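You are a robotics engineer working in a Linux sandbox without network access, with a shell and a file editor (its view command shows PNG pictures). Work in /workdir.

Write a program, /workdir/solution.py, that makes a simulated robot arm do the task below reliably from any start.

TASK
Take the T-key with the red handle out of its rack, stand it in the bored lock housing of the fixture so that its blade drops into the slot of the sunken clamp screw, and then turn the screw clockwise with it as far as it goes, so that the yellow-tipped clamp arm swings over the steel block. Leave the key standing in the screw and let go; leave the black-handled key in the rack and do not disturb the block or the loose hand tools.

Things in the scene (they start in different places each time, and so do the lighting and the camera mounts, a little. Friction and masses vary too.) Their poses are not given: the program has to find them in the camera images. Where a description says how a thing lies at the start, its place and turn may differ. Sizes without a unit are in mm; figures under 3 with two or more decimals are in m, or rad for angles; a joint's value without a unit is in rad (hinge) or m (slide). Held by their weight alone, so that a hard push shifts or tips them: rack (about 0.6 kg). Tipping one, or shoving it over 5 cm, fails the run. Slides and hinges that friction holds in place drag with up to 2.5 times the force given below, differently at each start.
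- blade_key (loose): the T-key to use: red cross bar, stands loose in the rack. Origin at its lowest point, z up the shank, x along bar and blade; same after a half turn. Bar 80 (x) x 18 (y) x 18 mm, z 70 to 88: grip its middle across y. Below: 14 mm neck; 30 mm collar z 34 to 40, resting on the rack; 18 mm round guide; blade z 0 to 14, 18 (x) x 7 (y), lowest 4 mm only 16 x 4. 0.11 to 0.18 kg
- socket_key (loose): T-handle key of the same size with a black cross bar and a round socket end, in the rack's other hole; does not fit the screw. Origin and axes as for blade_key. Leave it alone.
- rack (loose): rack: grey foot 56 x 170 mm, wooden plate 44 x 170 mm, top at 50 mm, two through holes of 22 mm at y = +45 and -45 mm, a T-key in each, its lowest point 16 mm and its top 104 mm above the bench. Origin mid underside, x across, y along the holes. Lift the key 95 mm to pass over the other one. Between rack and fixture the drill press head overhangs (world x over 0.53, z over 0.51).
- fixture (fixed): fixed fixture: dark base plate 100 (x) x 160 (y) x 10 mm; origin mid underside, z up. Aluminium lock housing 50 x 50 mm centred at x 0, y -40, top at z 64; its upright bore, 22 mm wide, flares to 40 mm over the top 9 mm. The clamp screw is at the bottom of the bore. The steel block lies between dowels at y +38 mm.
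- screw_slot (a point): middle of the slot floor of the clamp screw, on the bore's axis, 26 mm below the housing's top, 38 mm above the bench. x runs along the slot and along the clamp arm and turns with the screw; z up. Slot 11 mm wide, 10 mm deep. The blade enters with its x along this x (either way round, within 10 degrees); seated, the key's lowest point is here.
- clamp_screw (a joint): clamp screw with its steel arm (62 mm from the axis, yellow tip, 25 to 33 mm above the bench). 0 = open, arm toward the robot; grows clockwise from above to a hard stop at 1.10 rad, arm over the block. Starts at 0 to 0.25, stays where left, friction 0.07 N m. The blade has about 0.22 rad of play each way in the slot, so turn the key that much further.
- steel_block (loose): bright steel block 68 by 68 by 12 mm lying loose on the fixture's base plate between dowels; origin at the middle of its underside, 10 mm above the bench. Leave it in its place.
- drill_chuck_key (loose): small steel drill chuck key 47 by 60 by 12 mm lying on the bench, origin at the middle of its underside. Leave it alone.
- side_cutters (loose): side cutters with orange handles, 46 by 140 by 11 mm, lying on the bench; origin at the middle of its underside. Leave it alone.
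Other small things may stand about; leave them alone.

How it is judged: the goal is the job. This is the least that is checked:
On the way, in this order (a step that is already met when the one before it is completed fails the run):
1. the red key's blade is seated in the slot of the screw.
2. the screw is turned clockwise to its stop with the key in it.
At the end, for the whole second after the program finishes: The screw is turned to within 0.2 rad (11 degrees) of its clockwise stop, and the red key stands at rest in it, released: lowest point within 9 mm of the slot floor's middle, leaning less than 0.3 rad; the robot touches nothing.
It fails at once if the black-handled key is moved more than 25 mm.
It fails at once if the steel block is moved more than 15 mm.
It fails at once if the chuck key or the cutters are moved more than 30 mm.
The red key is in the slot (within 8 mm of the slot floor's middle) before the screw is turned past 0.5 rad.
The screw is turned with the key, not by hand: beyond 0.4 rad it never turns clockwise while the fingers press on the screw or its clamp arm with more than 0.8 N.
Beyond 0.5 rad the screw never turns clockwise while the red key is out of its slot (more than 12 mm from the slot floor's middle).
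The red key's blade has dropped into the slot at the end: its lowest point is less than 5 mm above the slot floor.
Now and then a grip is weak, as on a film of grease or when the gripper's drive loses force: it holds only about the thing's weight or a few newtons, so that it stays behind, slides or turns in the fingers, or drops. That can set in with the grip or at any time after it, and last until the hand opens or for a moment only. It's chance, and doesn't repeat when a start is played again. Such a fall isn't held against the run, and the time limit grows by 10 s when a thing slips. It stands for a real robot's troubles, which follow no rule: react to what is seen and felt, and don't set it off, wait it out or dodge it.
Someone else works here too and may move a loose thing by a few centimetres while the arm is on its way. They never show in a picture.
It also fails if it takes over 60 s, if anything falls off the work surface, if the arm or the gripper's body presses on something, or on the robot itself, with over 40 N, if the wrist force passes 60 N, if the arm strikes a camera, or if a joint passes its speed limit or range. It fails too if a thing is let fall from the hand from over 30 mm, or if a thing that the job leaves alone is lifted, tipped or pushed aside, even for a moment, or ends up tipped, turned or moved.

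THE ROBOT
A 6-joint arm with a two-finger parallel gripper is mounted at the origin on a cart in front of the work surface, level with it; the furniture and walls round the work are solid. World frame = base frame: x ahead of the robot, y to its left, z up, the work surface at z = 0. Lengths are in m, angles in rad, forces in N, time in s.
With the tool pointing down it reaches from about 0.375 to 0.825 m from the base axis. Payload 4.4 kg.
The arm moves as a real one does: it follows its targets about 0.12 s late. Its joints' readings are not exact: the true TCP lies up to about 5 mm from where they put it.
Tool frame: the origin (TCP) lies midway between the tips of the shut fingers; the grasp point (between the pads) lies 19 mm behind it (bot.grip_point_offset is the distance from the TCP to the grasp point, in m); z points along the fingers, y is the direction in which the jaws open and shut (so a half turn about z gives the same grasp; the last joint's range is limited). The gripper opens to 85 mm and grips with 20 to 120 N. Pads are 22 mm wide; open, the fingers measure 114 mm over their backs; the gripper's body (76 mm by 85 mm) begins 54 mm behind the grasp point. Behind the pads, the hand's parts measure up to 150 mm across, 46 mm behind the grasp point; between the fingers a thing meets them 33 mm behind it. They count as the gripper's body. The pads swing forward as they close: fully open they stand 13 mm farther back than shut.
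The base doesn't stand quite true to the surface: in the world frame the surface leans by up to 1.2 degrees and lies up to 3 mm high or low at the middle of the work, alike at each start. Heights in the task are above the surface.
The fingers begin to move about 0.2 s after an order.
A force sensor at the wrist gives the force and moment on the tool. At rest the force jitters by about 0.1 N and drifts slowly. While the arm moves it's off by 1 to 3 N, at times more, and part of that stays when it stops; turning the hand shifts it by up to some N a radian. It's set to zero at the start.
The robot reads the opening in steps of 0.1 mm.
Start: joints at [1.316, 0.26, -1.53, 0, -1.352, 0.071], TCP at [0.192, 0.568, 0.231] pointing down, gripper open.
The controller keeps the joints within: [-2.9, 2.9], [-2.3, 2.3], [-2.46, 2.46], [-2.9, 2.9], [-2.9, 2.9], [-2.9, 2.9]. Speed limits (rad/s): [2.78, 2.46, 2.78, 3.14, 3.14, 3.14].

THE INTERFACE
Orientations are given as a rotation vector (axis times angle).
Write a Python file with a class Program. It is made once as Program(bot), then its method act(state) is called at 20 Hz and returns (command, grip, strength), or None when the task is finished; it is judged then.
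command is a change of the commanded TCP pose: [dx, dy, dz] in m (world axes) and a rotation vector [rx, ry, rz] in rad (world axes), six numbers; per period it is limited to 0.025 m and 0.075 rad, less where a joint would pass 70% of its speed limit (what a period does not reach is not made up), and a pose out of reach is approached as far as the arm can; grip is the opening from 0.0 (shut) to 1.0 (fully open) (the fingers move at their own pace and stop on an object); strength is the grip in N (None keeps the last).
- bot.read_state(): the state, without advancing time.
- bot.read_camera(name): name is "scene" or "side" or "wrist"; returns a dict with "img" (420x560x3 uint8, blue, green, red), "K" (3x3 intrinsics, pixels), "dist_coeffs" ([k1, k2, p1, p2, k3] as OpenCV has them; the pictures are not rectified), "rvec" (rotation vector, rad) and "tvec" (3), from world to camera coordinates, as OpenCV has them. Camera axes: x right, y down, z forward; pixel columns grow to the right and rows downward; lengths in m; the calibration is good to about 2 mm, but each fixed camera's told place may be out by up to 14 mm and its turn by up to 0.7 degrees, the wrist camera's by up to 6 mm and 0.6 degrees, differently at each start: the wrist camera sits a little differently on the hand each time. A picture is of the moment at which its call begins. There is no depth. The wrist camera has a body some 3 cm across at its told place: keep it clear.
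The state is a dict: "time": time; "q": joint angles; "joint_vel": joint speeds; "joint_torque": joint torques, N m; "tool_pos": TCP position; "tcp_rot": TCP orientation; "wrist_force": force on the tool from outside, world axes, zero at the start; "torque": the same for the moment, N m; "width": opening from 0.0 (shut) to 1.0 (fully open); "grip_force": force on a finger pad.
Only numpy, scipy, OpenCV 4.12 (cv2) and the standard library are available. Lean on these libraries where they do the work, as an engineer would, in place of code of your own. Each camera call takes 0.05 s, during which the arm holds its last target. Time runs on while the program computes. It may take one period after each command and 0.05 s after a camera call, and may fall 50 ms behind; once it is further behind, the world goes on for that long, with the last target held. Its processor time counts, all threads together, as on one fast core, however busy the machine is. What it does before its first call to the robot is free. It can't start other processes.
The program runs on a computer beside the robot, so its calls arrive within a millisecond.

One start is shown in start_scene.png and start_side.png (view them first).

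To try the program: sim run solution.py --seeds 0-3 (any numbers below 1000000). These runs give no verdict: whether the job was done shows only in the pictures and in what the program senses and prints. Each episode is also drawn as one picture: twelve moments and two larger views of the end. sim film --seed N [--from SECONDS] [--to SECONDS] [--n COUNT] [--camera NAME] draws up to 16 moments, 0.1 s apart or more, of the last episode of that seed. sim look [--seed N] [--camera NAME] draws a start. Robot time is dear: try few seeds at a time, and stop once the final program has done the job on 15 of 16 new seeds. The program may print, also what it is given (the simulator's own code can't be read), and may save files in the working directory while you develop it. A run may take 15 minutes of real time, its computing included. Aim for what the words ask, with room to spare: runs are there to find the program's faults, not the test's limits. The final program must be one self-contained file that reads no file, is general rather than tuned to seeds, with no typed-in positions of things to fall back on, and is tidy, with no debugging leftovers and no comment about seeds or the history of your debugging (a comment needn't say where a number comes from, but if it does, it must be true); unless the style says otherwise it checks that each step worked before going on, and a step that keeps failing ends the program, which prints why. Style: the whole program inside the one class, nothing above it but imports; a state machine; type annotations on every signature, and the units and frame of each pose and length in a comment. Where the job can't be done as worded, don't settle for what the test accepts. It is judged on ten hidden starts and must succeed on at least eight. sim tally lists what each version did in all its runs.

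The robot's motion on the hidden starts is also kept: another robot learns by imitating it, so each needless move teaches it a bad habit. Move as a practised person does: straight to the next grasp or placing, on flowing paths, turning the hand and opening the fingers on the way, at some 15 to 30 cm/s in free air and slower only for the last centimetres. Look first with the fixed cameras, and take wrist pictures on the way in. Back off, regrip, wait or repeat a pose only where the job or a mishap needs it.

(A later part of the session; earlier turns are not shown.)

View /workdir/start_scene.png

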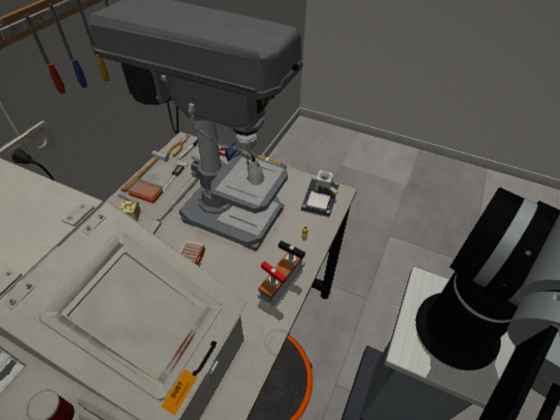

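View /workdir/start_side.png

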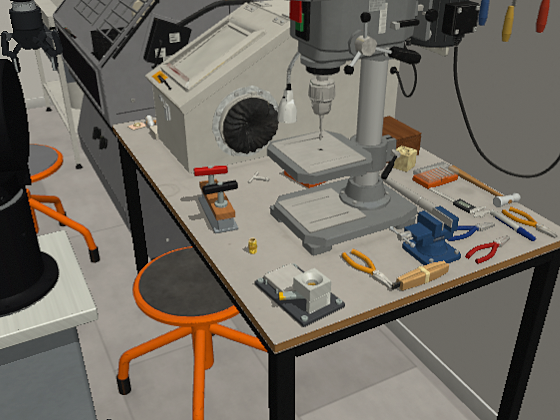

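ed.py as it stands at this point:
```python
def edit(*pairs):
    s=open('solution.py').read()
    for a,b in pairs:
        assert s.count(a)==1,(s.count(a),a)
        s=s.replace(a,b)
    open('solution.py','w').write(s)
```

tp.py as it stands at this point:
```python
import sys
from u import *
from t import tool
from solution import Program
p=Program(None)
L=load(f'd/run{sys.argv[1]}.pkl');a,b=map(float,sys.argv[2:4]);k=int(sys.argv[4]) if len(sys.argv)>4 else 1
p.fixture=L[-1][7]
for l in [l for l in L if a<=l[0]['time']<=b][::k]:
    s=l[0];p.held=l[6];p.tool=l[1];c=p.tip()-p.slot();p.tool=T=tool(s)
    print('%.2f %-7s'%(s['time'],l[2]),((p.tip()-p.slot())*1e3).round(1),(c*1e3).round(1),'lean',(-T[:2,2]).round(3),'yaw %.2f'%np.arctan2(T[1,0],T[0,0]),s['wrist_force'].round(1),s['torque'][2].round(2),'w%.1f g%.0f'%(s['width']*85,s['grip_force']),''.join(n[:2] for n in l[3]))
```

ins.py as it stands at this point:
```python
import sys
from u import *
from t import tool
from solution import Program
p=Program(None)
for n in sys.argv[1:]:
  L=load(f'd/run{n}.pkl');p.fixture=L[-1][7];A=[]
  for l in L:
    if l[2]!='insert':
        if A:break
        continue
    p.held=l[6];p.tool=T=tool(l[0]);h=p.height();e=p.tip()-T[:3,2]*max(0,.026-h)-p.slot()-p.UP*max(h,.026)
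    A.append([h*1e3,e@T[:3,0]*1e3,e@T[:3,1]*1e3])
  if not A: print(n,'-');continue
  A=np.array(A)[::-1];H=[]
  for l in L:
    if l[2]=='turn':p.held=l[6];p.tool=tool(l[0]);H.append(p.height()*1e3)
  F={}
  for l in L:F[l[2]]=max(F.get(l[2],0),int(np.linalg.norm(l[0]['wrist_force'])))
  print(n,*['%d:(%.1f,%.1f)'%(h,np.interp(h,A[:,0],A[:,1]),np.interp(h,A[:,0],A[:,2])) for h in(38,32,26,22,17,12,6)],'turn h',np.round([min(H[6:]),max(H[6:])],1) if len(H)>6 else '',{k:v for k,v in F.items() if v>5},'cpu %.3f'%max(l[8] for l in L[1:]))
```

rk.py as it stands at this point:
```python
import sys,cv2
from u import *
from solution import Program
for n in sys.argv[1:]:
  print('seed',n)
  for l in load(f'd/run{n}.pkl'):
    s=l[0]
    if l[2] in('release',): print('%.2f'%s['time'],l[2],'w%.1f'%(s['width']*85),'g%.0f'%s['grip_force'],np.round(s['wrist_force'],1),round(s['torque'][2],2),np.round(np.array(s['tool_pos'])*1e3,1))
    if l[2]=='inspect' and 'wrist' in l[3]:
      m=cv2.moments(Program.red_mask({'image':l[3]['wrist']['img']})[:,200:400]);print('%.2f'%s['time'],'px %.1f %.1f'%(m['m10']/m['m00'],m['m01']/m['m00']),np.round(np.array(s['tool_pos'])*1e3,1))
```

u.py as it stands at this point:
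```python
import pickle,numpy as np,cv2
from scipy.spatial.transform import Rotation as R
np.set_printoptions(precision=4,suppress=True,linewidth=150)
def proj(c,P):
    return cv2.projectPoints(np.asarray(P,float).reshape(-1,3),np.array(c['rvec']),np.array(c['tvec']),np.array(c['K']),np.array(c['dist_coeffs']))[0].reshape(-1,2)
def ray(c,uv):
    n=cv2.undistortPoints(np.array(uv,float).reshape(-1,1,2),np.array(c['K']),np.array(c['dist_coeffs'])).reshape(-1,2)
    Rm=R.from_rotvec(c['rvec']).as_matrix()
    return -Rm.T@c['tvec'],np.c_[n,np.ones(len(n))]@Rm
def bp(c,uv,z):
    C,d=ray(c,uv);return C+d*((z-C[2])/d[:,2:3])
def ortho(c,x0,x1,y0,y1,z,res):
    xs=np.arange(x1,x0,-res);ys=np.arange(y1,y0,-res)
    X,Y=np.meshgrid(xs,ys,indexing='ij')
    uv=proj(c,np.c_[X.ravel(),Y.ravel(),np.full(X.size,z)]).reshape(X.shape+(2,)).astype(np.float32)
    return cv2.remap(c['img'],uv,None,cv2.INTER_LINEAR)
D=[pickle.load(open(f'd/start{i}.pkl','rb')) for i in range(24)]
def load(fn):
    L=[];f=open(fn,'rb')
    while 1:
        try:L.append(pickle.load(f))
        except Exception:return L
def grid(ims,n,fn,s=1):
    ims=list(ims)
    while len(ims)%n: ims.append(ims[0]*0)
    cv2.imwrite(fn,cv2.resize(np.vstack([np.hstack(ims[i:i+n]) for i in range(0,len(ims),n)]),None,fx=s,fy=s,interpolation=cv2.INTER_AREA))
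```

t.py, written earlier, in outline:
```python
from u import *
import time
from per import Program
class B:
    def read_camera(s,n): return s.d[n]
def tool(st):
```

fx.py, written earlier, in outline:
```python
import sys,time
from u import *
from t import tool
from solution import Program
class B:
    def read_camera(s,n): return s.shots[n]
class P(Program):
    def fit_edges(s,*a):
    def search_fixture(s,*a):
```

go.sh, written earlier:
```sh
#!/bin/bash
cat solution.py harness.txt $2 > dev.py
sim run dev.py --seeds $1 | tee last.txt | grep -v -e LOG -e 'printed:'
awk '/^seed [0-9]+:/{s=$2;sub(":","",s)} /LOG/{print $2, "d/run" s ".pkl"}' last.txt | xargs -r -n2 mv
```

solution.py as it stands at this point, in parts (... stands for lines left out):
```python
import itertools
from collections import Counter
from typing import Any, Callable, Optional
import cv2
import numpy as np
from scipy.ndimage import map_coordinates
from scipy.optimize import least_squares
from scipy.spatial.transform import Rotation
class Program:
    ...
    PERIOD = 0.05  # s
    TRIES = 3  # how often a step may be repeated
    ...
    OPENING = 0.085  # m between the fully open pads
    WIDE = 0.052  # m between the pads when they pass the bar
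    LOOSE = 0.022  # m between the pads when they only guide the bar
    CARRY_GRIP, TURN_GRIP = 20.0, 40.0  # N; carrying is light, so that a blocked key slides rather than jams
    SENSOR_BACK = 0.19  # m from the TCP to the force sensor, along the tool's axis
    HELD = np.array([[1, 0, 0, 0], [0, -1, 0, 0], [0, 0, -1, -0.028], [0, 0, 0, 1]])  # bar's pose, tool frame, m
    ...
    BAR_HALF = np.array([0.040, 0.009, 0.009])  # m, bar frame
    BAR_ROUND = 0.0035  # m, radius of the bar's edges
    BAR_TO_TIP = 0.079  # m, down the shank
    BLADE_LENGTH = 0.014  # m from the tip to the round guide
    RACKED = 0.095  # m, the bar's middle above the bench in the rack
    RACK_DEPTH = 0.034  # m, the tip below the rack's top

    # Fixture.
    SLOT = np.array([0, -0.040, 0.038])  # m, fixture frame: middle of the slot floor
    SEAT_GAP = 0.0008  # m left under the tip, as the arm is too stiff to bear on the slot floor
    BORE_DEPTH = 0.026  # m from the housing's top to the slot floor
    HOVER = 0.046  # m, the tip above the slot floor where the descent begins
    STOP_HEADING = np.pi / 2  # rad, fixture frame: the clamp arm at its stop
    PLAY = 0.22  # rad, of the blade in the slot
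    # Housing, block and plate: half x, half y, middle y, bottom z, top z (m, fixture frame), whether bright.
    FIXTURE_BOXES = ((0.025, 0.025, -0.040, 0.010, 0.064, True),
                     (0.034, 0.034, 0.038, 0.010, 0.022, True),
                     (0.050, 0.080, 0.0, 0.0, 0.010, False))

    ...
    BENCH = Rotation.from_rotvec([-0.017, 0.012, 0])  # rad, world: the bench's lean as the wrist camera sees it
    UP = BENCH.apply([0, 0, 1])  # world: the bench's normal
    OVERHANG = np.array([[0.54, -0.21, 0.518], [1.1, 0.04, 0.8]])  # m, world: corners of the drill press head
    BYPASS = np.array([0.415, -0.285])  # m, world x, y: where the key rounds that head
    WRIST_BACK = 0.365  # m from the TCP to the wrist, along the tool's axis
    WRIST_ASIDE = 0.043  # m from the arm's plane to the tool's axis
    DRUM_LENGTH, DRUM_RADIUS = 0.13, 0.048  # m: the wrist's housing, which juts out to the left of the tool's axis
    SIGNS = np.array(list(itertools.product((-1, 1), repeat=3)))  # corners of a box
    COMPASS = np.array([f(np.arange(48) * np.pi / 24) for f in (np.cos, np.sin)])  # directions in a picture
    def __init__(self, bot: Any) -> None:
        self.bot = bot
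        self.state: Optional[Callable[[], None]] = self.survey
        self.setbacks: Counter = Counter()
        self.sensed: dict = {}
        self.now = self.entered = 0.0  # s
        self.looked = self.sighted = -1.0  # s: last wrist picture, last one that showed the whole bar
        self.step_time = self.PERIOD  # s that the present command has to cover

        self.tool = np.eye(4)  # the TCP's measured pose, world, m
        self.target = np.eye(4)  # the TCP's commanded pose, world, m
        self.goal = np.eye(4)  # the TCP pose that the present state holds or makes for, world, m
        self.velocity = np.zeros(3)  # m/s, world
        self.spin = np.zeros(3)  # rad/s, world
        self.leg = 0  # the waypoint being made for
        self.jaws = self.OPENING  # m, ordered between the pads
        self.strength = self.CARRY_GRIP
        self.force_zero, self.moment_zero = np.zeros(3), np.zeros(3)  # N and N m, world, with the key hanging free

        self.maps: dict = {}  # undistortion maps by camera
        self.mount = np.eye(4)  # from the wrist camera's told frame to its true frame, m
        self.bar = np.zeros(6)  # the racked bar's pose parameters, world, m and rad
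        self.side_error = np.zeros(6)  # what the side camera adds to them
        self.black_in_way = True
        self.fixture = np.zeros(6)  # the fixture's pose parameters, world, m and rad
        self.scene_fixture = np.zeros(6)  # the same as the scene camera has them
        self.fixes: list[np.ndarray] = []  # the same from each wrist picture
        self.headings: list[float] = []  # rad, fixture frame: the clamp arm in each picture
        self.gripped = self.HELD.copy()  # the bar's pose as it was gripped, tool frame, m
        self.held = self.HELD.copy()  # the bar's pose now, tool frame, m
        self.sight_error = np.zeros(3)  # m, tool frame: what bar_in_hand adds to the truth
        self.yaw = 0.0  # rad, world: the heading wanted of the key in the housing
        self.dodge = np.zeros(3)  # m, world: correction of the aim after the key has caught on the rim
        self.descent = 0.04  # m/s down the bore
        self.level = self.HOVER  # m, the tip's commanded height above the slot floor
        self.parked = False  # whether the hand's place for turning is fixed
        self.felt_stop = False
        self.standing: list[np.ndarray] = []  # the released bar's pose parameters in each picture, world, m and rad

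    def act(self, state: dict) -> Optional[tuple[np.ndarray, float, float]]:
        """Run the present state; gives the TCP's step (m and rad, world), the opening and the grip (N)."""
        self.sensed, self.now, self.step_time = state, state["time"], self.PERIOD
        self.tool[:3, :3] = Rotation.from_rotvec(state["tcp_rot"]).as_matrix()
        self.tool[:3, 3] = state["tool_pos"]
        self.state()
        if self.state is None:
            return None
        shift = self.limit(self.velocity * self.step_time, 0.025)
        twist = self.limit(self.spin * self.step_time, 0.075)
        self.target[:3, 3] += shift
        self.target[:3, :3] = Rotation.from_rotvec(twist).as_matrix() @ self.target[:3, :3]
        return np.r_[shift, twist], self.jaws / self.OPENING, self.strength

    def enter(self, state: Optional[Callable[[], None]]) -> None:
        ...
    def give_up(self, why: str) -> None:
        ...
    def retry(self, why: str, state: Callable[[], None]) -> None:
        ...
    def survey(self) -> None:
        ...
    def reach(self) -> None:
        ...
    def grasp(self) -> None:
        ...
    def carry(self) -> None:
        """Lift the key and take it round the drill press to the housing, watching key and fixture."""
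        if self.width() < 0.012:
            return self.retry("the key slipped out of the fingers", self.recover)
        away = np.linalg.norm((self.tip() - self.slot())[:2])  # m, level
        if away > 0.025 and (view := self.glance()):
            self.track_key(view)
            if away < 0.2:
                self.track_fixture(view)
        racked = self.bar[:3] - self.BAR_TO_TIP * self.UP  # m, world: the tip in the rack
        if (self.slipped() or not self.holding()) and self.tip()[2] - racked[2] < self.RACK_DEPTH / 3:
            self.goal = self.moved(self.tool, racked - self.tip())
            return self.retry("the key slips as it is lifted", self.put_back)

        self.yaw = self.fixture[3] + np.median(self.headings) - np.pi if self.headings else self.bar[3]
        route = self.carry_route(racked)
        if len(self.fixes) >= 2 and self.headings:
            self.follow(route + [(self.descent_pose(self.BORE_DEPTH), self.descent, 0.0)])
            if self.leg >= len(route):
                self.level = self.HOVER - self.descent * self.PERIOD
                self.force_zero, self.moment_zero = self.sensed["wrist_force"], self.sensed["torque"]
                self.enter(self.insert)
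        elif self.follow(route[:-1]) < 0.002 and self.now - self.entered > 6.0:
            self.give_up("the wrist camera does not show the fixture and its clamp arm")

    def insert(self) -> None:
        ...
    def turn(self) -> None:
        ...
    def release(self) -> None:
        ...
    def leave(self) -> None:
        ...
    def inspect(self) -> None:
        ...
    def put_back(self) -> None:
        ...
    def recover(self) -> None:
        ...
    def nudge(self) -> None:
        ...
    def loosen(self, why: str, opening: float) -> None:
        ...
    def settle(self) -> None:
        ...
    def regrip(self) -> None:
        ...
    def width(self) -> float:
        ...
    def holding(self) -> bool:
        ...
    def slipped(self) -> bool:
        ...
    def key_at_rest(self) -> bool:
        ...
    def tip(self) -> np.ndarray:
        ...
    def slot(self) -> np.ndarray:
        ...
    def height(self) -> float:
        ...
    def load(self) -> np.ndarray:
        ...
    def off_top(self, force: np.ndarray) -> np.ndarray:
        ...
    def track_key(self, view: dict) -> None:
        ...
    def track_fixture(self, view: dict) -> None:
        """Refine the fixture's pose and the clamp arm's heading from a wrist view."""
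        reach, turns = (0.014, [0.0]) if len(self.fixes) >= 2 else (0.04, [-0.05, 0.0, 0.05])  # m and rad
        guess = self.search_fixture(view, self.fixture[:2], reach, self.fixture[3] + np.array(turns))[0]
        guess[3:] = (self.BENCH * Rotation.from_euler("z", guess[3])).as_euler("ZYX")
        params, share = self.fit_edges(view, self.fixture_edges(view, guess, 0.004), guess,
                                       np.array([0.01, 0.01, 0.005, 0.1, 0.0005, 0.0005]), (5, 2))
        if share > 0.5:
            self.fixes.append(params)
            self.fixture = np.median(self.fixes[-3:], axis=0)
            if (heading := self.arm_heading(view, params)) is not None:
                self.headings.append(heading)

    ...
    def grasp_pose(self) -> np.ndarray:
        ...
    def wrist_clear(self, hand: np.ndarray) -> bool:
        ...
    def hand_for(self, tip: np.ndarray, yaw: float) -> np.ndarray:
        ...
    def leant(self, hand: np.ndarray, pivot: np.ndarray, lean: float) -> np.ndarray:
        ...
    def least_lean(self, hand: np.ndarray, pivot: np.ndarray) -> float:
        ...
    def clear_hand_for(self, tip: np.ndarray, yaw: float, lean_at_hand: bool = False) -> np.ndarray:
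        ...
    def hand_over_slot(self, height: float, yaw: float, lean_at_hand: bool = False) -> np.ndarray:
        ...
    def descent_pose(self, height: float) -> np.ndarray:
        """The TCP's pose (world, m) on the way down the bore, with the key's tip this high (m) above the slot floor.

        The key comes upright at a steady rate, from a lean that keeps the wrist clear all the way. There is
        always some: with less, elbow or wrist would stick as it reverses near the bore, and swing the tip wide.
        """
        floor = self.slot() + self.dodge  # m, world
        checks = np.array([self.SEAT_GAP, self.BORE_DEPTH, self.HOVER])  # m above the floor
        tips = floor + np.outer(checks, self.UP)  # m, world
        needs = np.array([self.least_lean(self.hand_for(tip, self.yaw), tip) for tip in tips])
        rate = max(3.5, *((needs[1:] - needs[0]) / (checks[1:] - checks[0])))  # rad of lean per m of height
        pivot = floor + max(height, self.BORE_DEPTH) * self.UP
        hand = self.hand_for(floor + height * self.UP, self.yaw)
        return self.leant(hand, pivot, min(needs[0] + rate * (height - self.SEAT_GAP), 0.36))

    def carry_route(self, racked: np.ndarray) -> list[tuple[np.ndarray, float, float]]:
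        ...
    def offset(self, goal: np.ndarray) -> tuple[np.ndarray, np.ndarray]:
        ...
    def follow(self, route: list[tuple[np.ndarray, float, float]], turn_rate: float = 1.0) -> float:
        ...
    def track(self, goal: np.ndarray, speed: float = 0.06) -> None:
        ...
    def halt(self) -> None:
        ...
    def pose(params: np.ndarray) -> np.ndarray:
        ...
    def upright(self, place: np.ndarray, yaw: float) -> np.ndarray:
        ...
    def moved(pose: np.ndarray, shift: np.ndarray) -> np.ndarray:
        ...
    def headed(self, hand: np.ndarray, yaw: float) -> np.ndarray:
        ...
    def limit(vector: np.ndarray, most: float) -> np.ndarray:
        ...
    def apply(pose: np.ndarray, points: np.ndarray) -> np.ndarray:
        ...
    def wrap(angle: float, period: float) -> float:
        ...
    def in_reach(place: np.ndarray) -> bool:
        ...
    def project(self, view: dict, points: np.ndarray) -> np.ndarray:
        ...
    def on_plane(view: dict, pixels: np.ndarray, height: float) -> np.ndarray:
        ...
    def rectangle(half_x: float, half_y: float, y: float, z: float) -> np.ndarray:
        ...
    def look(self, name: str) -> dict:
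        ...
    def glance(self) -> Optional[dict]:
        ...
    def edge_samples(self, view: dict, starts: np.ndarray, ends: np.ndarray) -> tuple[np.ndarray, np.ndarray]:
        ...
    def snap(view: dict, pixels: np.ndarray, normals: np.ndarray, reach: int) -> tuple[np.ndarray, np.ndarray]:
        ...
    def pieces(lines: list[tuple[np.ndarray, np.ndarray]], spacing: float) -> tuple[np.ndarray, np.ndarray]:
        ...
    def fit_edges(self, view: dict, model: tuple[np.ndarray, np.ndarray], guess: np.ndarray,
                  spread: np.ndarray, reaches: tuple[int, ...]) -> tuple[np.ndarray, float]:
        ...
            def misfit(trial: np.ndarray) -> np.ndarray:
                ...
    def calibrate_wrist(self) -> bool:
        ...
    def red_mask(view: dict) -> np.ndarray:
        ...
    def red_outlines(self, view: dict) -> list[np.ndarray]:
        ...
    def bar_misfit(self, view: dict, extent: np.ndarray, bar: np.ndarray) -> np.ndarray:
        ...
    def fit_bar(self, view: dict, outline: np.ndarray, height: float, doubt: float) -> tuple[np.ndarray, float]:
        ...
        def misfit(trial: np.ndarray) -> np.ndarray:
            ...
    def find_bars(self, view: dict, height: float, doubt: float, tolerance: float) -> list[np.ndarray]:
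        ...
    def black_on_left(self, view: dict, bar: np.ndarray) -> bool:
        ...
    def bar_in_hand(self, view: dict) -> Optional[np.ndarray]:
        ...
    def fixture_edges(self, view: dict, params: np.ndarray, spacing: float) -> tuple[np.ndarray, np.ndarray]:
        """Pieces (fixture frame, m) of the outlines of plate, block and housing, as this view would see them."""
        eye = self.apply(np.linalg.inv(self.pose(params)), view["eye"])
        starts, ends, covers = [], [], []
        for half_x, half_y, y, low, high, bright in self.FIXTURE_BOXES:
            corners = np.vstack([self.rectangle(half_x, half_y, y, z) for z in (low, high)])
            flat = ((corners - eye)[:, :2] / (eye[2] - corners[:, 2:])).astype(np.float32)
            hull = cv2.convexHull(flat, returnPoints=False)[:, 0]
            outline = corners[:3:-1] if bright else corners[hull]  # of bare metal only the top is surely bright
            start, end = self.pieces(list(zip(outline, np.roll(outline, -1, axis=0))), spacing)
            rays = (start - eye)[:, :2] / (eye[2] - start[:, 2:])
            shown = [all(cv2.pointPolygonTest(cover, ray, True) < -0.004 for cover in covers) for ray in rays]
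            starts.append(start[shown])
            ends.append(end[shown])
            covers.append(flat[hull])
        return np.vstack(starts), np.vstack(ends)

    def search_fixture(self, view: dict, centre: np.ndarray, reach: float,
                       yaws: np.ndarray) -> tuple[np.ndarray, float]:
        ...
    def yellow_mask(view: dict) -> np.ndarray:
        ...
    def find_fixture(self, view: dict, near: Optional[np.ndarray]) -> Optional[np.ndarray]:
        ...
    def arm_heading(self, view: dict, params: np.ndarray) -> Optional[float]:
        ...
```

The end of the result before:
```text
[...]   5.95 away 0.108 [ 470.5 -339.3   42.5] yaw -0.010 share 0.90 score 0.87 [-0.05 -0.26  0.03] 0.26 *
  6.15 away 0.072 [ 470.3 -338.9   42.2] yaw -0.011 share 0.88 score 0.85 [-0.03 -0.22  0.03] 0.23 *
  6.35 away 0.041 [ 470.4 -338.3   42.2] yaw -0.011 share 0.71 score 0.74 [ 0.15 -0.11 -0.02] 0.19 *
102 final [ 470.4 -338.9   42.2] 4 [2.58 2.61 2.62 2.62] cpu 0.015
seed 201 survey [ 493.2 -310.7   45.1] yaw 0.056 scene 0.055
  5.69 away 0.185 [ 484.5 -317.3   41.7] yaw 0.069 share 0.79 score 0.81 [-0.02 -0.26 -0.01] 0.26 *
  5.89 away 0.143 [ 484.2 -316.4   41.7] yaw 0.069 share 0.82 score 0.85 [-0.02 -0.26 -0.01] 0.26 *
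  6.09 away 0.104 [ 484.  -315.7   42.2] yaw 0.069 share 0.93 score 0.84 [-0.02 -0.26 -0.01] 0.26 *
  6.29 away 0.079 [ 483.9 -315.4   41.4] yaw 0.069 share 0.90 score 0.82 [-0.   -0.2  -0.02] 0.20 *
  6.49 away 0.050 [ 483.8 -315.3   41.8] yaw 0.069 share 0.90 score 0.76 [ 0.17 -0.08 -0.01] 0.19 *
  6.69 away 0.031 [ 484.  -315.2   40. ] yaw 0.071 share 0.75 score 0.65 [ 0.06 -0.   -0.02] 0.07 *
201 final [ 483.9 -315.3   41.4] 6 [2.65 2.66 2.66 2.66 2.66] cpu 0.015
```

```bash
cd /workdir && python3 - <<'E'
from ed import edit
edit(('''        guess = self.search_fixture(view, self.fixture[:2], reach, self.fixture[3] + np.array(turns))[0]
''','''        guess = self.search_fixture(view, self.fixture[:2], reach, self.fixture[3] + np.array(turns))[0]
        if self.fixes and np.linalg.norm((guess - self.fixture)[:2]) < 0.004:
            guess = self.fixture.copy()
'''),
("0.0005, 0.0005]), (5, 2))","0.0005, 0.0005]), (5, 3, 2))"),
('''            self.fixture = np.median(self.fixes[-3:], axis=0)
''','''            self.trust.append((self.speed + 0.05) ** -4)
            self.fixture = np.median(self.fixes[-5:], axis=0)
            slots = [self.apply(self.pose(fix), self.SLOT) for fix in self.fixes]  # m, world
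            self.fixture[:2] += (np.average(slots, axis=0, weights=self.trust) - self.slot())[:2]
'''),
('''from each wrist picture
''','''from each wrist picture
        self.trust: list[float] = []  # their weights: a picture taken at speed may be blurred
'''),
('''        self.tool[:3, 3] = state["tool_pos"]
''','''        self.tool[:3, 3] = state["tool_pos"]
'''),
('''        self.sensed, self.now, self.step_time = state''','''        self.speed = np.linalg.norm(state["tool_pos"] - self.tool[:3, 3]) / max(state["time"] - self.now, self.PERIOD)
        self.sensed, self.now, self.step_time = state'''),
('''        self.target = np.eye(4)  #''','''        self.speed = 0.0  # m/s, the TCP's measured speed
        self.target = np.eye(4)  #'''),
("away > 0.025 and (view","away > 0.02 and (view"),
('of the outlines of plate, block and housing, as this view would see them."""','of the plate\'s outline and the tops of block and housing, as seen here."""'))
E
awk 'length>120' solution.py; python3 fx.py 0 1 2 3 4 5 6 7 8 9 10 11 12 13 14 15 100 101 102 103 201 > fx3.txt; paste <(grep final fx_old.txt | cut -c1-38) <(grep final fx3.txt); grep -A7 -e 'seed 15 ' -e 'seed 12 ' -e 'seed 11 ' fx3.txt
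```

```text
0 final [ 477.6 -317.6   41.6] 5 [2.48	0 final [ 477.6 -317.7   41.7] 5 [2.49 2.49 2.5  2.5  2.51] cpu 0.019
1 final [ 522.5 -279.4   40.4] 8 [2.4 	1 final [ 522.4 -280.    40.7] 8 [2.41 2.42 2.42 2.43 2.43 2.43] cpu 0.018
2 final [ 484.9 -323.6   42.1] 6 [2.61	2 final [ 484.9 -323.9   42. ] 6 [2.62 2.63 2.63 2.63 2.64] cpu 0.023
3 final [ 465.5 -330.8   42.8] 5 [2.46	3 final [ 465.5 -331.3   41.3] 5 [2.47 2.47 2.48 2.48 2.49] cpu 0.017
4 final [ 526.9 -338.2   42. ] 5 [2.6 	4 final [ 526.8 -338.7   41.9] 6 [2.61 2.61 2.62 2.62 2.62] cpu 0.018
5 final [ 494.1 -331.2   42. ] 6 [2.45	5 final [ 494.1 -331.6   41.5] 6 [2.45 2.42 2.43 2.43 2.36] cpu 0.016
6 final [ 494.9 -331.5   42.7] 6 [2.54	6 final [ 494.9 -331.9   42. ] 6 [2.55 2.55 2.55 2.56 2.57] cpu 0.020
7 final [ 475.8 -327.8   42.1] 5 [2.52	7 final [ 475.8 -328.    41.5] 5 [2.52 2.53 2.53 2.53 2.54] cpu 0.018
8 final [ 458.1 -330.5   42. ] 5 [2.52	8 final [ 458.1 -330.2   41.7] 5 [2.53 2.55 2.54 2.54 2.56] cpu 0.019
9 final [ 526.6 -315.2   42.4] 6 [2.6 	9 final [ 526.3 -315.6   43. ] 7 [2.61 2.63 2.65 2.65 2.65] cpu 0.018
10 final [ 505.8 -338.1   41.8] 7 [2.5	10 final [ 505.4 -338.5   42. ] 7 [2.5  2.49 2.49 2.5  2.5  2.52] cpu 0.018
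11 final [ 489.9 -320.9   40.6] 5 [2.6	11 final [ 489.8 -321.3   41.4] 5 [2.66 2.64 2.62 2.58] cpu 0.022
12 final [ 470.  -316.    42.1] 5 [2.6	12 final [ 470.  -316.3   41.3] 5 [2.6  2.6  2.6  2.6  2.71] cpu 0.020
13 final [ 499.2 -326.    42.3] 5 [2.5	13 final [ 499.2 -326.3   42.4] 6 [2.55 2.55 2.55 2.56 2.56] cpu 0.021
14 final [ 497.1 -290.1   41.7] 7 [2.6	14 final [ 497.1 -290.5   41.8] 7 [2.64 2.66 2.66 2.66 2.66 2.62] cpu 0.020
15 final [ 480.2 -308.7   40.3] 3 [2.4	15 final [ 481.3 -307.8   40.9] 3 [2.43 2.49] cpu 0.020
100 final [ 483.6 -318.5   42.5] 3 [2.	100 final [ 483.7 -319.1   43.6] 6 [2.62 2.64 2.6  2.65] cpu 0.017
101 final [ 484.3 -325.5   41.7] 5 [2.	101 final [ 484.3 -325.5   41.7] 5 [2.46 2.45 2.45 2.45] cpu 0.019
102 final [ 470.3 -338.8   42.6] 4 [2.	102 final [ 470.3 -339.1   42.7] 4 [2.58 2.61 2.62 2.62] cpu 0.021
103 final [ 476.6 -334.8   42.2] 5 [2.	103 final [ 476.7 -335.1   42.2] 5 [2.65 2.66 2.67 2.67 2.66] cpu 0.021
201 final [ 484.9 -323.7   41.8] 2 [2.	201 final [ 483.8 -315.4   41.9] 6 [2.65 2.66 2.66 2.66 2.67] cpu 0.020
seed 11 survey [ 494.7 -323.8   42.8] yaw -0.270 scene -0.269
  5.50 away 0.196 [ 487.4 -329.    42.6] yaw -0.279 share 0.46 score 0.73 [-0.09 -0.26 -0.04] 0.28 
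  5.70 away 0.152 [ 488.9 -323.9   40.8] yaw -0.285 share 0.45 score 0.78 [-0.05 -0.26  0.04] 0.27 
  5.90 away 0.113 [ 488.3 -325.8   42.8] yaw -0.279 share 0.61 score 0.79 [-0.06 -0.25  0.04] 0.26 *
  6.10 away 0.085 [ 488.4 -326.    42.8] yaw -0.277 share 0.70 score 0.75 [-0.04 -0.21  0.03] 0.21 *
  6.30 away 0.060 [ 489.3 -321.3   41.4] yaw -0.278 share 0.62 score 0.73 [ 0.15 -0.1  -0.01] 0.18 *
  6.50 away 0.035 [ 490.2 -320.9   40.8] yaw -0.276 share 0.68 score 0.70 [ 0.1   0.01 -0.02] 0.10 *
  6.70 away 0.028 [ 489.9 -321.1   40.6] yaw -0.276 share 0.75 score 0.61 [ 0.06 -0.01 -0.07] 0.09 *
--
seed 12 survey [ 469.1 -314.1   40.8] yaw -0.104 scene -0.110
  5.53 away 0.172 [ 469.6 -318.5   40.1] yaw -0.108 share 0.74 score 0.82 [-0.06 -0.26  0.01] 0.27 *
  5.72 away 0.130 [ 469.7 -317.4   41.3] yaw -0.108 share 0.85 score 0.80 [-0.04 -0.26  0.03] 0.27 *
  5.92 away 0.088 [ 469.9 -316.6   41.3] yaw -0.108 share 0.87 score 0.75 [-0.05 -0.25  0.03] 0.26 *
  6.12 away 0.058 [ 470.  -316.1   41.9] yaw -0.108 share 0.91 score 0.76 [ 0.05 -0.18 -0.02] 0.19 *
  6.33 away 0.030 [ 470.1 -316.1   42. ] yaw -0.107 share 0.73 score 0.62 [ 0.1  -0.07 -0.01] 0.12 *
12 final [ 470.  -316.3   41.3] 5 [2.6  2.6  2.6  2.6  2.71] cpu 0.020
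seed 13 survey [ 497.2 -326.7   43.3] yaw -0.232 scene -0.230
--
seed 15 survey [ 478.7 -309.2   31.3] yaw -0.152 scene -0.154
  5.75 away 0.191 [ 477.5 -311.3   38.4] yaw -0.152 share 0.48 score 0.68 [-0.05 -0.26 -0.03] 0.27 
  5.95 away 0.148 [ 479.3 -312.7   38.7] yaw -0.157 share 0.05 score 0.67 [-0.03 -0.26 -0.03] 0.26 
  6.15 away 0.106 [ 479.  -310.4   39.6] yaw -0.157 share 0.45 score 0.63 [-0.03 -0.26 -0.02] 0.26 
  6.35 away 0.079 [ 480.2 -308.7   41.8] yaw -0.154 share 0.66 score 0.70 [-0.02 -0.21  0.02] 0.21 *
  6.55 away 0.050 [ 485.5 -309.3   40.9] yaw -0.146 share 0.51 score 0.74 [ 0.16 -0.1  -0.  ] 0.19 *
  6.75 away 0.035 [ 481.1 -307.6   40.1] yaw -0.148 share 0.70 score 0.63 [ 0.07 -0.   -0.03] 0.07 *
15 final [ 481.3 -307.8   40.9] 3 [2.43 2.49] cpu 0.020
```

```bash
cd /workdir && python3 tp.py 102 6.1 7.8; python3 ins.py 100 101 102 103 201 5 6 7 8
```

```text
6.10 carry   [-48.9  61.8  64.1] [-48.6  29.9  62. ] lean [0.001 0.022] yaw -0.52 [ 0.8  0.3 -1.9] 0.0 w17.6 g24 
6.15 carry   [-50.2  50.6  65.6] [-35.5  20.6  59.9] lean [-0.     0.023] yaw -0.52 [-0.2  0.4 -1.6] 0.0 w17.6 g24 wr
6.25 carry   [-51.7  30.5  67.3] [-30.8  17.7  59.2] lean [-0.01   0.025] yaw -0.53 [-3.2 -1.   0. ] -0.01 w17.6 g24 
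6.30 carry   [-45.5  24.6  66.1] [-27.   15.8  57.8] lean [-0.034  0.024] yaw -0.53 [-2.9  0.8 -2.4] 0.0 w17.6 g24 
6.35 carry   [-36.3  19.1  65.4] [-20.2  12.1  54.9] lean [-0.069  0.023] yaw -0.53 [-0.1 -0.6 -2.9] 0.02 w17.6 g24 wr
6.45 carry   [-28.9  11.8  64.3] [-16.8  10.2  53.4] lean [-0.108  0.024] yaw -0.54 [-0.4 -0.8 -1.3] -0.01 w17.6 g24 
6.50 carry   [-26.   10.5  63.9] [-13.4   8.4  51.9] lean [-0.117  0.025] yaw -0.54 [-0.1 -0.7 -0.5] -0.02 w17.6 g24 
6.55 carry   [-22.3  10.2  62.4] [-10.    6.5  50.5] lean [-0.126  0.025] yaw -0.54 [-0.1  0.3 -0.7] 0.01 w17.6 g24 
6.60 carry   [-19.4  10.1  59.7] [-6.5  4.6 49. ] lean [-0.13   0.023] yaw -0.54 [ 0.1 -0.  -0.8] -0.01 w17.6 g24 
6.65 carry   [-16.1   9.4  56.7] [-3.3  2.9 47.6] lean [-0.132  0.021] yaw -0.54 [-0.3  0.6 -1.3] 0.01 w17.6 g24 
6.70 carry   [-12.2   8.1  53.6] [-1.   1.6 46.7] lean [-0.135  0.02 ] yaw -0.54 [-0.   0.4 -0.7] -0.0 w17.6 g24 
6.75 carry   [-8.   6.6 50.6] [-0.9  1.5 44.7] lean [-0.137  0.018] yaw -0.53 [-0.4  0.2 -0.6] -0.01 w17.6 g24 
6.80 insert  [-4.5  5.  47.7] [ 0.4  0.8 42.2] lean [-0.139  0.016] yaw -0.54 [ 0.5  1.  -0.8] -0.01 w17.6 g24 
6.85 insert  [-2.5  3.6 45. ] [ 0.5  0.7 40. ] lean [-0.137  0.015] yaw -0.54 [ 0.2 -0.  -0.9] 0.01 w17.6 g24 
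6.90 insert  [-1.5  3.  42.5] [ 0.5  0.6 38. ] lean [-0.135  0.013] yaw -0.54 [-0.3  0.  -0.4] 0.01 w17.6 g24 
6.95 insert  [-0.6  2.3 40.4] [ 0.4  0.6 36. ] lean [-0.132  0.012] yaw -0.54 [-0.1  0.2 -1.8] 0.0 w17.6 g24 
7.00 insert  [-0.1  1.  38.8] [ 0.4  0.6 34. ] lean [-0.128  0.013] yaw -0.54 [-0.2  0.6 -1.4] -0.02 w17.6 g24 
7.05 insert  [ 0.4 -0.7 37.5] [ 0.4  0.5 32. ] lean [-0.123  0.016] yaw -0.54 [-0.4  0.3 -1.9] 0.0 w17.6 g24 
7.10 insert  [ 1.4 -1.7 36.3] [ 0.4  0.5 30. ] lean [-0.118  0.019] yaw -0.54 [ 0.4  0.1 -0.7] -0.0 w17.6 g24 
7.15 insert  [ 1.8 -1.6 34.9] [ 0.3  0.5 28. ] lean [-0.112  0.02 ] yaw -0.54 [ 0.1  0.3 -0.8] -0.01 w17.6 g24 
7.20 insert  [ 1.7 -0.9 33.4] [ 0.3  0.4 26. ] lean [-0.104  0.019] yaw -0.54 [-0.   0.1 -1.1] -0.01 w17.6 g24 
7.25 insert  [ 1.8 -0.5 31.6] [ 0.5  0.4 24. ] lean [-0.097  0.019] yaw -0.54 [-0.3  0.7 -1. ] -0.01 w17.6 g24 
7.30 insert  [ 1.7 -0.2 29.7] [ 0.6  0.4 22. ] lean [-0.089  0.019] yaw -0.54 [ 0.2  0.1 -1.2] -0.02 w17.6 g24 
7.35 insert  [ 1.6  0.1 27.6] [ 0.6  0.3 20. ] lean [-0.081  0.019] yaw -0.54 [ 0.2  0.7 -1.7] 0.01 w17.6 g24 
7.40 insert  [ 1.5  0.3 25.3] [ 0.7  0.3 18. ] lean [-0.073  0.018] yaw -0.53 [-0.2  0.5 -1.1] 0.01 w17.6 g24 
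7.45 insert  [ 1.4  0.4 23. ] [ 0.7  0.3 16. ] lean [-0.066  0.018] yaw -0.53 [-0.3  0.9  1.9] 0.01 w17.6 g25 
7.50 insert  [ 1.3  0.5 20.8] [ 0.7  0.2 14. ] lean [-0.058  0.018] yaw -0.53 [-0.5  0.3  1.7] 0.01 w17.6 g24 
7.55 insert  [ 1.3  0.4 18.8] [ 0.7  0.2 12. ] lean [-0.051  0.018] yaw -0.53 [-1.1 -0.6  1.5] -0.0 w17.6 g22 
7.60 insert  [ 1.2  0.5 16.6] [ 0.6  0.2 10. ] lean [-0.043  0.017] yaw -0.53 [-0.5  0.2 -0.5] 0.01 w17.6 g23 
7.65 insert  [ 1.   0.4 14.9] [-0.   0.9 15.9] lean [-0.035  0.018] yaw -0.53 [-8.7  7.  48.9] 0.03 w17.7 g28 
7.70 nudge   [-0.4  1.3 16.2] [-0.   0.9 15.9] lean [-0.029  0.018] yaw -0.53 [-2.4  1.8  0.6] -0.01 w17.6 g23 wr
7.80 nudge   [-0.8  1.9 14.6] [-0.   0.9 15.9] lean [-0.026  0.016] yaw -0.53 [-2.5  0.  -2.7] -0.02 w17.6 g23 
100 38:(0.8,-1.9) 32:(1.3,-1.2) 26:(0.9,-0.8) 22:(0.4,-0.6) 17:(-0.1,-0.5) 12:(-0.2,-0.4) 6:(-0.0,-0.4) turn h [1.1 1.3] {'turn': 11, 'release': 10} cpu 0.030
101 38:(2.1,-2.2) 32:(1.4,-1.6) 26:(0.6,-1.0) 22:(0.2,-0.7) 17:(0.1,-0.5) 12:(0.0,-0.4) 6:(0.0,-0.4) turn h [0.9 1. ] {'turn': 10, 'release': 10} cpu 0.027
102 38:(0.1,0.7) 32:(1.7,0.3) 26:(1.1,-0.4) 22:(0.6,-0.5) 17:(0.3,-0.4) 12:(0.1,-0.3) 6:(0.1,-0.3) turn h [0.7 0.8] {'insert': 50, 'turn': 7, 'release': 7} cpu 0.027
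103 38:(0.4,-1.1) 32:(2.0,-0.6) 26:(1.1,-0.5) 22:(0.5,-0.5) 17:(0.0,-0.5) 12:(0.1,-0.4) 6:(0.2,-0.4) turn h [1.  1.1] {'turn': 10, 'release': 12} cpu 0.026
201 38:(2.4,-1.5) 32:(1.8,-1.1) 26:(0.9,-0.7) 22:(1.0,-0.1) 17:(1.0,-0.1) 12:(1.0,-0.1) 6:(1.0,-0.1) turn h  {'grasp': 6, 'insert': 52, 'nudge': 51} cpu 0.024
5 38:(-0.8,-2.6) 32:(-0.3,-1.3) 26:(1.1,-1.0) 22:(0.3,-0.9) 17:(-0.1,-0.3) 12:(1.6,-0.7) 6:(1.2,-0.9) turn h [1.1 1.3] {'turn': 9, 'release': 11} cpu 0.032
6 38:(-0.8,-2.5) 32:(0.4,-1.3) 26:(1.0,-0.9) 22:(0.2,-0.9) 17:(0.6,-0.2) 12:(1.5,-0.4) 6:(1.2,-0.6) turn h [0.8 1. ] {'turn': 11, 'release': 12} cpu 0.031
7 38:(-0.5,-0.1) 32:(-0.1,0.5) 26:(0.3,-0.4) 22:(0.2,-0.5) 17:(0.2,-0.5) 12:(0.4,-0.5) 6:(0.9,-0.6) turn h [2.2 2.4] {'turn': 8, 'release': 10} cpu 0.030
8 38:(-1.3,-0.9) 32:(0.2,0.8) 26:(0.5,-0.2) 22:(0.1,-0.4) 17:(-0.3,-0.4) 12:(-0.3,-0.4) 6:(0.0,-0.5) turn h [2.1 2.2] {'turn': 7, 'release': 8} cpu 0.027
```

```bash
cd /workdir && python3 - <<'E'
from ed import edit
edit(('''        floor = self.slot() + self.dodge  # m, world
''','''        short = self.limit(np.r_[self.slot()[:2], 0], self.OVERSHOOT * np.clip(height / self.BLADE_LENGTH, 0, 1))
        floor = self.slot() + self.dodge - short  # m, world
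'''),
('''    STOP_HEADING =''','''    OVERSHOOT = 0.0007  # m by which the descending tip is aimed short, as it tends to run wide of the bore
    STOP_HEADING ='''))
E
awk 'length>120' solution.py; for s in 201-201 203-203 102-102 15-15; do ./go.sh $s | grep -e seed.*ran -e peaks -e Try -e Done -e Stop -e insert; done; python3 ins.py 201 203 102 15
```

```text
seed 201: ran (15.41 s, 0.11 s of it while the program computed)
  peaks (forces smoothed over 0.04 s; joint_speed as a share of its limit): {'wrist_N': 12.38, 'joint_speed': 0.35}
    6.86 insert [ 0.4674 -0.3102  0.1406] w17.7 (array([ 0.4839, -0.3155,  0.0419]), 6, array([2.65, 2.66, 2.66, 2.66, 2.67]))
    Done: the screw is at its stop and the key stands in it.
seed 203: ran (12.92 s, 0.17 s of it while the program computed)
  peaks (forces smoothed over 0.04 s; joint_speed as a share of its limit): {'wrist_N': 10.55, 'joint_speed': 0.35}
    6.88 insert [ 0.456  -0.291   0.1424] w17.7 (array([ 0.4753, -0.293 ,  0.0411]), 6, array([2.53, 2.53, 2.54, 2.54, 2.54]))
    Done: the screw is at its stop and the key stands in it.
seed 102: ran (13.69 s, 0.14 s of it while the program computed)
  peaks (forces smoothed over 0.04 s; joint_speed as a share of its limit): {'wrist_N': 13.0, 'joint_speed': 0.35}
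    6.64 insert [ 0.4538 -0.3304  0.1442] w17.6 (array([ 0.4703, -0.3388,  0.0431]), 5, array([2.58, 2.61, 2.62, 2.62]))
    Done: the screw is at its stop and the key stands in it.
seed 15: ran (12.99 s, 0.09 s of it while the program computed)
  peaks (forces smoothed over 0.04 s; joint_speed as a share of its limit): {'wrist_N': 9.68, 'joint_speed': 0.35}
    6.84 insert [ 0.4597 -0.306   0.1399] w17.6 (array([ 0.4807, -0.308 ,  0.0399]), 4, array([2.43, 2.47, 2.45, 2.47]))
    Done: the screw is at its stop and the key stands in it.
201 38:(1.9,-0.4) 32:(1.1,-0.8) 26:(0.2,-0.8) 22:(-0.3,-0.7) 17:(-0.5,-0.6) 12:(-0.5,-0.5) 6:(-0.1,-0.5) turn h [0.8 0.9] {'grasp': 6, 'turn': 12, 'release': 12} cpu 0.032
203 38:(-0.9,-2.1) 32:(0.7,-1.3) 26:(0.2,-0.8) 22:(-0.2,-0.6) 17:(-0.6,-0.4) 12:(-0.7,-0.3) 6:(-0.4,-0.3) turn h [1.  1.1] {'turn': 9, 'release': 10} cpu 0.035
102 38:(-0.7,0.4) 32:(0.9,0.2) 26:(0.5,-0.5) 22:(-0.0,-0.5) 17:(-0.5,-0.5) 12:(-0.7,-0.4) 6:(-0.1,-0.4) turn h [1.  1.1] {'turn': 12, 'release': 12} cpu 0.034
15 38:(-0.5,-1.7) 32:(0.4,-1.2) 26:(0.1,-0.8) 22:(-0.3,-0.5) 17:(-0.7,-0.3) 12:(-0.8,-0.2) 6:(-0.3,-0.4) turn h [1.4 1.5] {'turn': 9, 'release': 9} cpu 0.031
```

```bash
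cd /workdir && python3 rk.py 201 102 | grep -v release; python3 - <<'E'
from u import *
from t import tool
from fx import B,Program
for n in (201,102):
  L=load(f'd/run{n}.pkl');b=B();p=Program(b);p.fixture=L[-1][7];p.mount=L[-1][5]
  for l in L:
    if l[2]=='inspect':
        b.shots=l[3];s=p.slot()+.079*p.UP;r=p.find_bars(p.look('wrist'),s[2],.01,2.)
        print(n,'%.2f'%l[0]['time'],[(((x[:3]-s)*1e3).round(1),round(x[3],3)) for x in r])
E
```

```text
seed 201
11.41 px 58.0 252.1 [ 486.8 -313.9  133.9]
11.51 px 57.0 251.3 [ 486.5 -313.4  133.7]
11.61 px 52.1 253.2 [ 485.6 -313.4  131.2]
11.71 px 49.4 255.0 [ 484.5 -313.2  128.9]
11.81 px 50.8 255.7 [ 484.2 -313.3  128.6]
11.91 px 50.1 255.6 [ 484.1 -313.3  128.6]
12.01 px 48.1 255.4 [ 484.1 -313.2  128.6]
12.11 px 49.1 255.4 [ 484.1 -313.2  128.6]
12.21 px 50.5 255.2 [ 484.1 -313.2  128.6]
12.31 px 49.5 255.2 [ 484.1 -313.2  128.7]
12.41 px 48.9 254.7 [ 484.3 -313.3  129.4]
12.51 px 51.9 254.2 [ 484.8 -313.6  130.4]
12.61 px 54.4 254.1 [ 485.5 -314.   131.5]
12.71 px 53.1 254.0 [ 485.7 -314.1  131.8]
12.81 px 53.0 253.9 [ 485.7 -314.1  131.8]
12.91 px 54.6 254.0 [ 485.7 -314.1  131.8]
13.01 px 54.2 254.0 [ 485.7 -314.1  131.8]
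13.11 px 52.8 253.9 [ 485.7 -314.1  131.8]
13.21 px 53.9 253.9 [ 485.7 -314.1  131.8]
13.31 px 54.7 254.0 [ 485.7 -314.1  131.8]
13.41 px 53.4 253.9 [ 485.7 -314.1  131.8]
13.51 px 53.0 254.0 [ 485.7 -314.1  131.8]
13.61 px 54.5 253.9 [ 485.7 -314.1  131.8]
13.71 px 54.2 254.0 [ 485.7 -314.1  131.8]
13.81 px 52.9 253.9 [ 485.7 -314.1  131.8]
13.91 px 53.8 253.9 [ 485.7 -314.1  131.8]
14.01 px 54.5 254.0 [ 485.7 -314.1  131.8]
seed 102
11.39 px 56.4 245.7 [ 473.9 -338.4  136. ]
11.49 px 57.0 245.0 [ 473.3 -338.1  136.7]
11.59 px 55.5 245.3 [ 473.2 -338.   136.6]
11.69 px 53.4 245.8 [ 472.8 -337.8  135.6]
11.79 px 54.0 246.5 [ 472.4 -337.5  134.1]
11.89 px 52.4 247.2 [ 472.  -337.3  133. ]
11.99 px 50.7 247.7 [ 471.9 -337.2  132.5]
12.09 px 52.3 247.4 [ 471.9 -337.2  132.6]
12.19 px 51.9 247.4 [ 471.9 -337.2  132.5]
12.29 px 50.9 247.6 [ 471.9 -337.2  132.5]
201 11.41 [(array([ 0.1, -0.1, -1.6]), np.float64(1.392))]
201 11.51 [(array([ 0. , -0.1, -1.4]), np.float64(1.392))]
201 11.61 [(array([ 1.3, -0.4, -1.3]), np.float64(1.392))]
201 11.71 [(array([ 1. , -0.4, -1.1]), np.float64(1.392))]
201 11.81 [(array([ 0.1, -0. , -1.4]), np.float64(1.394))]
201 11.91 [(array([ 0.3, -0.1, -1.3]), np.float64(1.392))]
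201 12.01 [(array([ 1.4, -0.4, -1.1]), np.float64(1.392))]
201 12.11 [(array([ 0.9, -0.2, -1.3]), np.float64(1.395))]
201 12.21 [(array([ 0.1, -0.1, -1.5]), np.float64(1.392))]
201 12.31 [(array([ 0.7, -0.3, -1.2]), np.float64(1.39))]
201 12.41 [(array([ 1.3, -0.5, -1.1]), np.float64(1.391))]
201 12.51 [(array([ 0.4, -0.3, -1.2]), np.float64(1.391))]
201 12.61 [(array([ 0.1, -0.1, -1.3]), np.float64(1.392))]
201 12.71 [(array([ 1. , -0.4, -1.2]), np.float64(1.392))]
201 12.81 [(array([ 1.1, -0.4, -1.1]), np.float64(1.393))]
201 12.91 [(array([ 0.2, -0.3, -1. ]), np.float64(1.391))]
201 13.01 [(array([ 0.4, -0.2, -1.3]), np.float64(1.392))]
201 13.11 [(array([ 1.2, -0.4, -1.4]), np.float64(1.391))]
201 13.21 [(array([ 0.6, -0.4, -1.1]), np.float64(1.393))]
201 13.31 [(array([ 0.1, -0.3, -1. ]), np.float64(1.393))]
201 13.41 [(array([ 0.9, -0.3, -1.2]), np.float64(1.39))]
201 13.51 [(array([ 1. , -0.4, -1.2]), np.float64(1.392))]
201 13.61 [(array([ 0.3, -0.2, -1.3]), np.float64(1.391))]
201 13.71 [(array([ 0.5, -0.2, -1.3]), np.float64(1.392))]
201 13.81 [(array([ 1.1, -0.4, -1.1]), np.float64(1.392))]
201 13.91 [(array([ 0.6, -0.4, -1.1]), np.float64(1.393))]
201 14.01 [(array([ 0.3, -0.2, -1.3]), np.float64(1.391))]
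102 11.39 [(array([ 0.4, -0.6, -1.6]), np.float64(1.302))]
102 11.49 [(array([-0.5, -0.4, -1.5]), np.float64(1.305))]
102 11.59 [(array([ 0. , -0.6, -1.4]), np.float64(1.302))]
102 11.69 [(array([ 0.7, -0.7, -1.7]), np.float64(1.303))]
102 11.79 [(array([-0.2, -0.5, -1.5]), np.float64(1.302))]
102 11.89 [(array([ 0.1, -0.5, -1.3]), np.float64(1.302))]
102 11.99 [(array([ 0.8, -0.7, -1.4]), np.float64(1.301))]
102 12.09 [(array([-0.1, -0.6, -1.3]), np.float64(1.302))]
102 12.19 [(array([ 0.2, -0.6, -1.3]), np.float64(1.302))]
102 12.29 [(array([ 0.7, -0.7, -1.4]), np.float64(1.301))]
```

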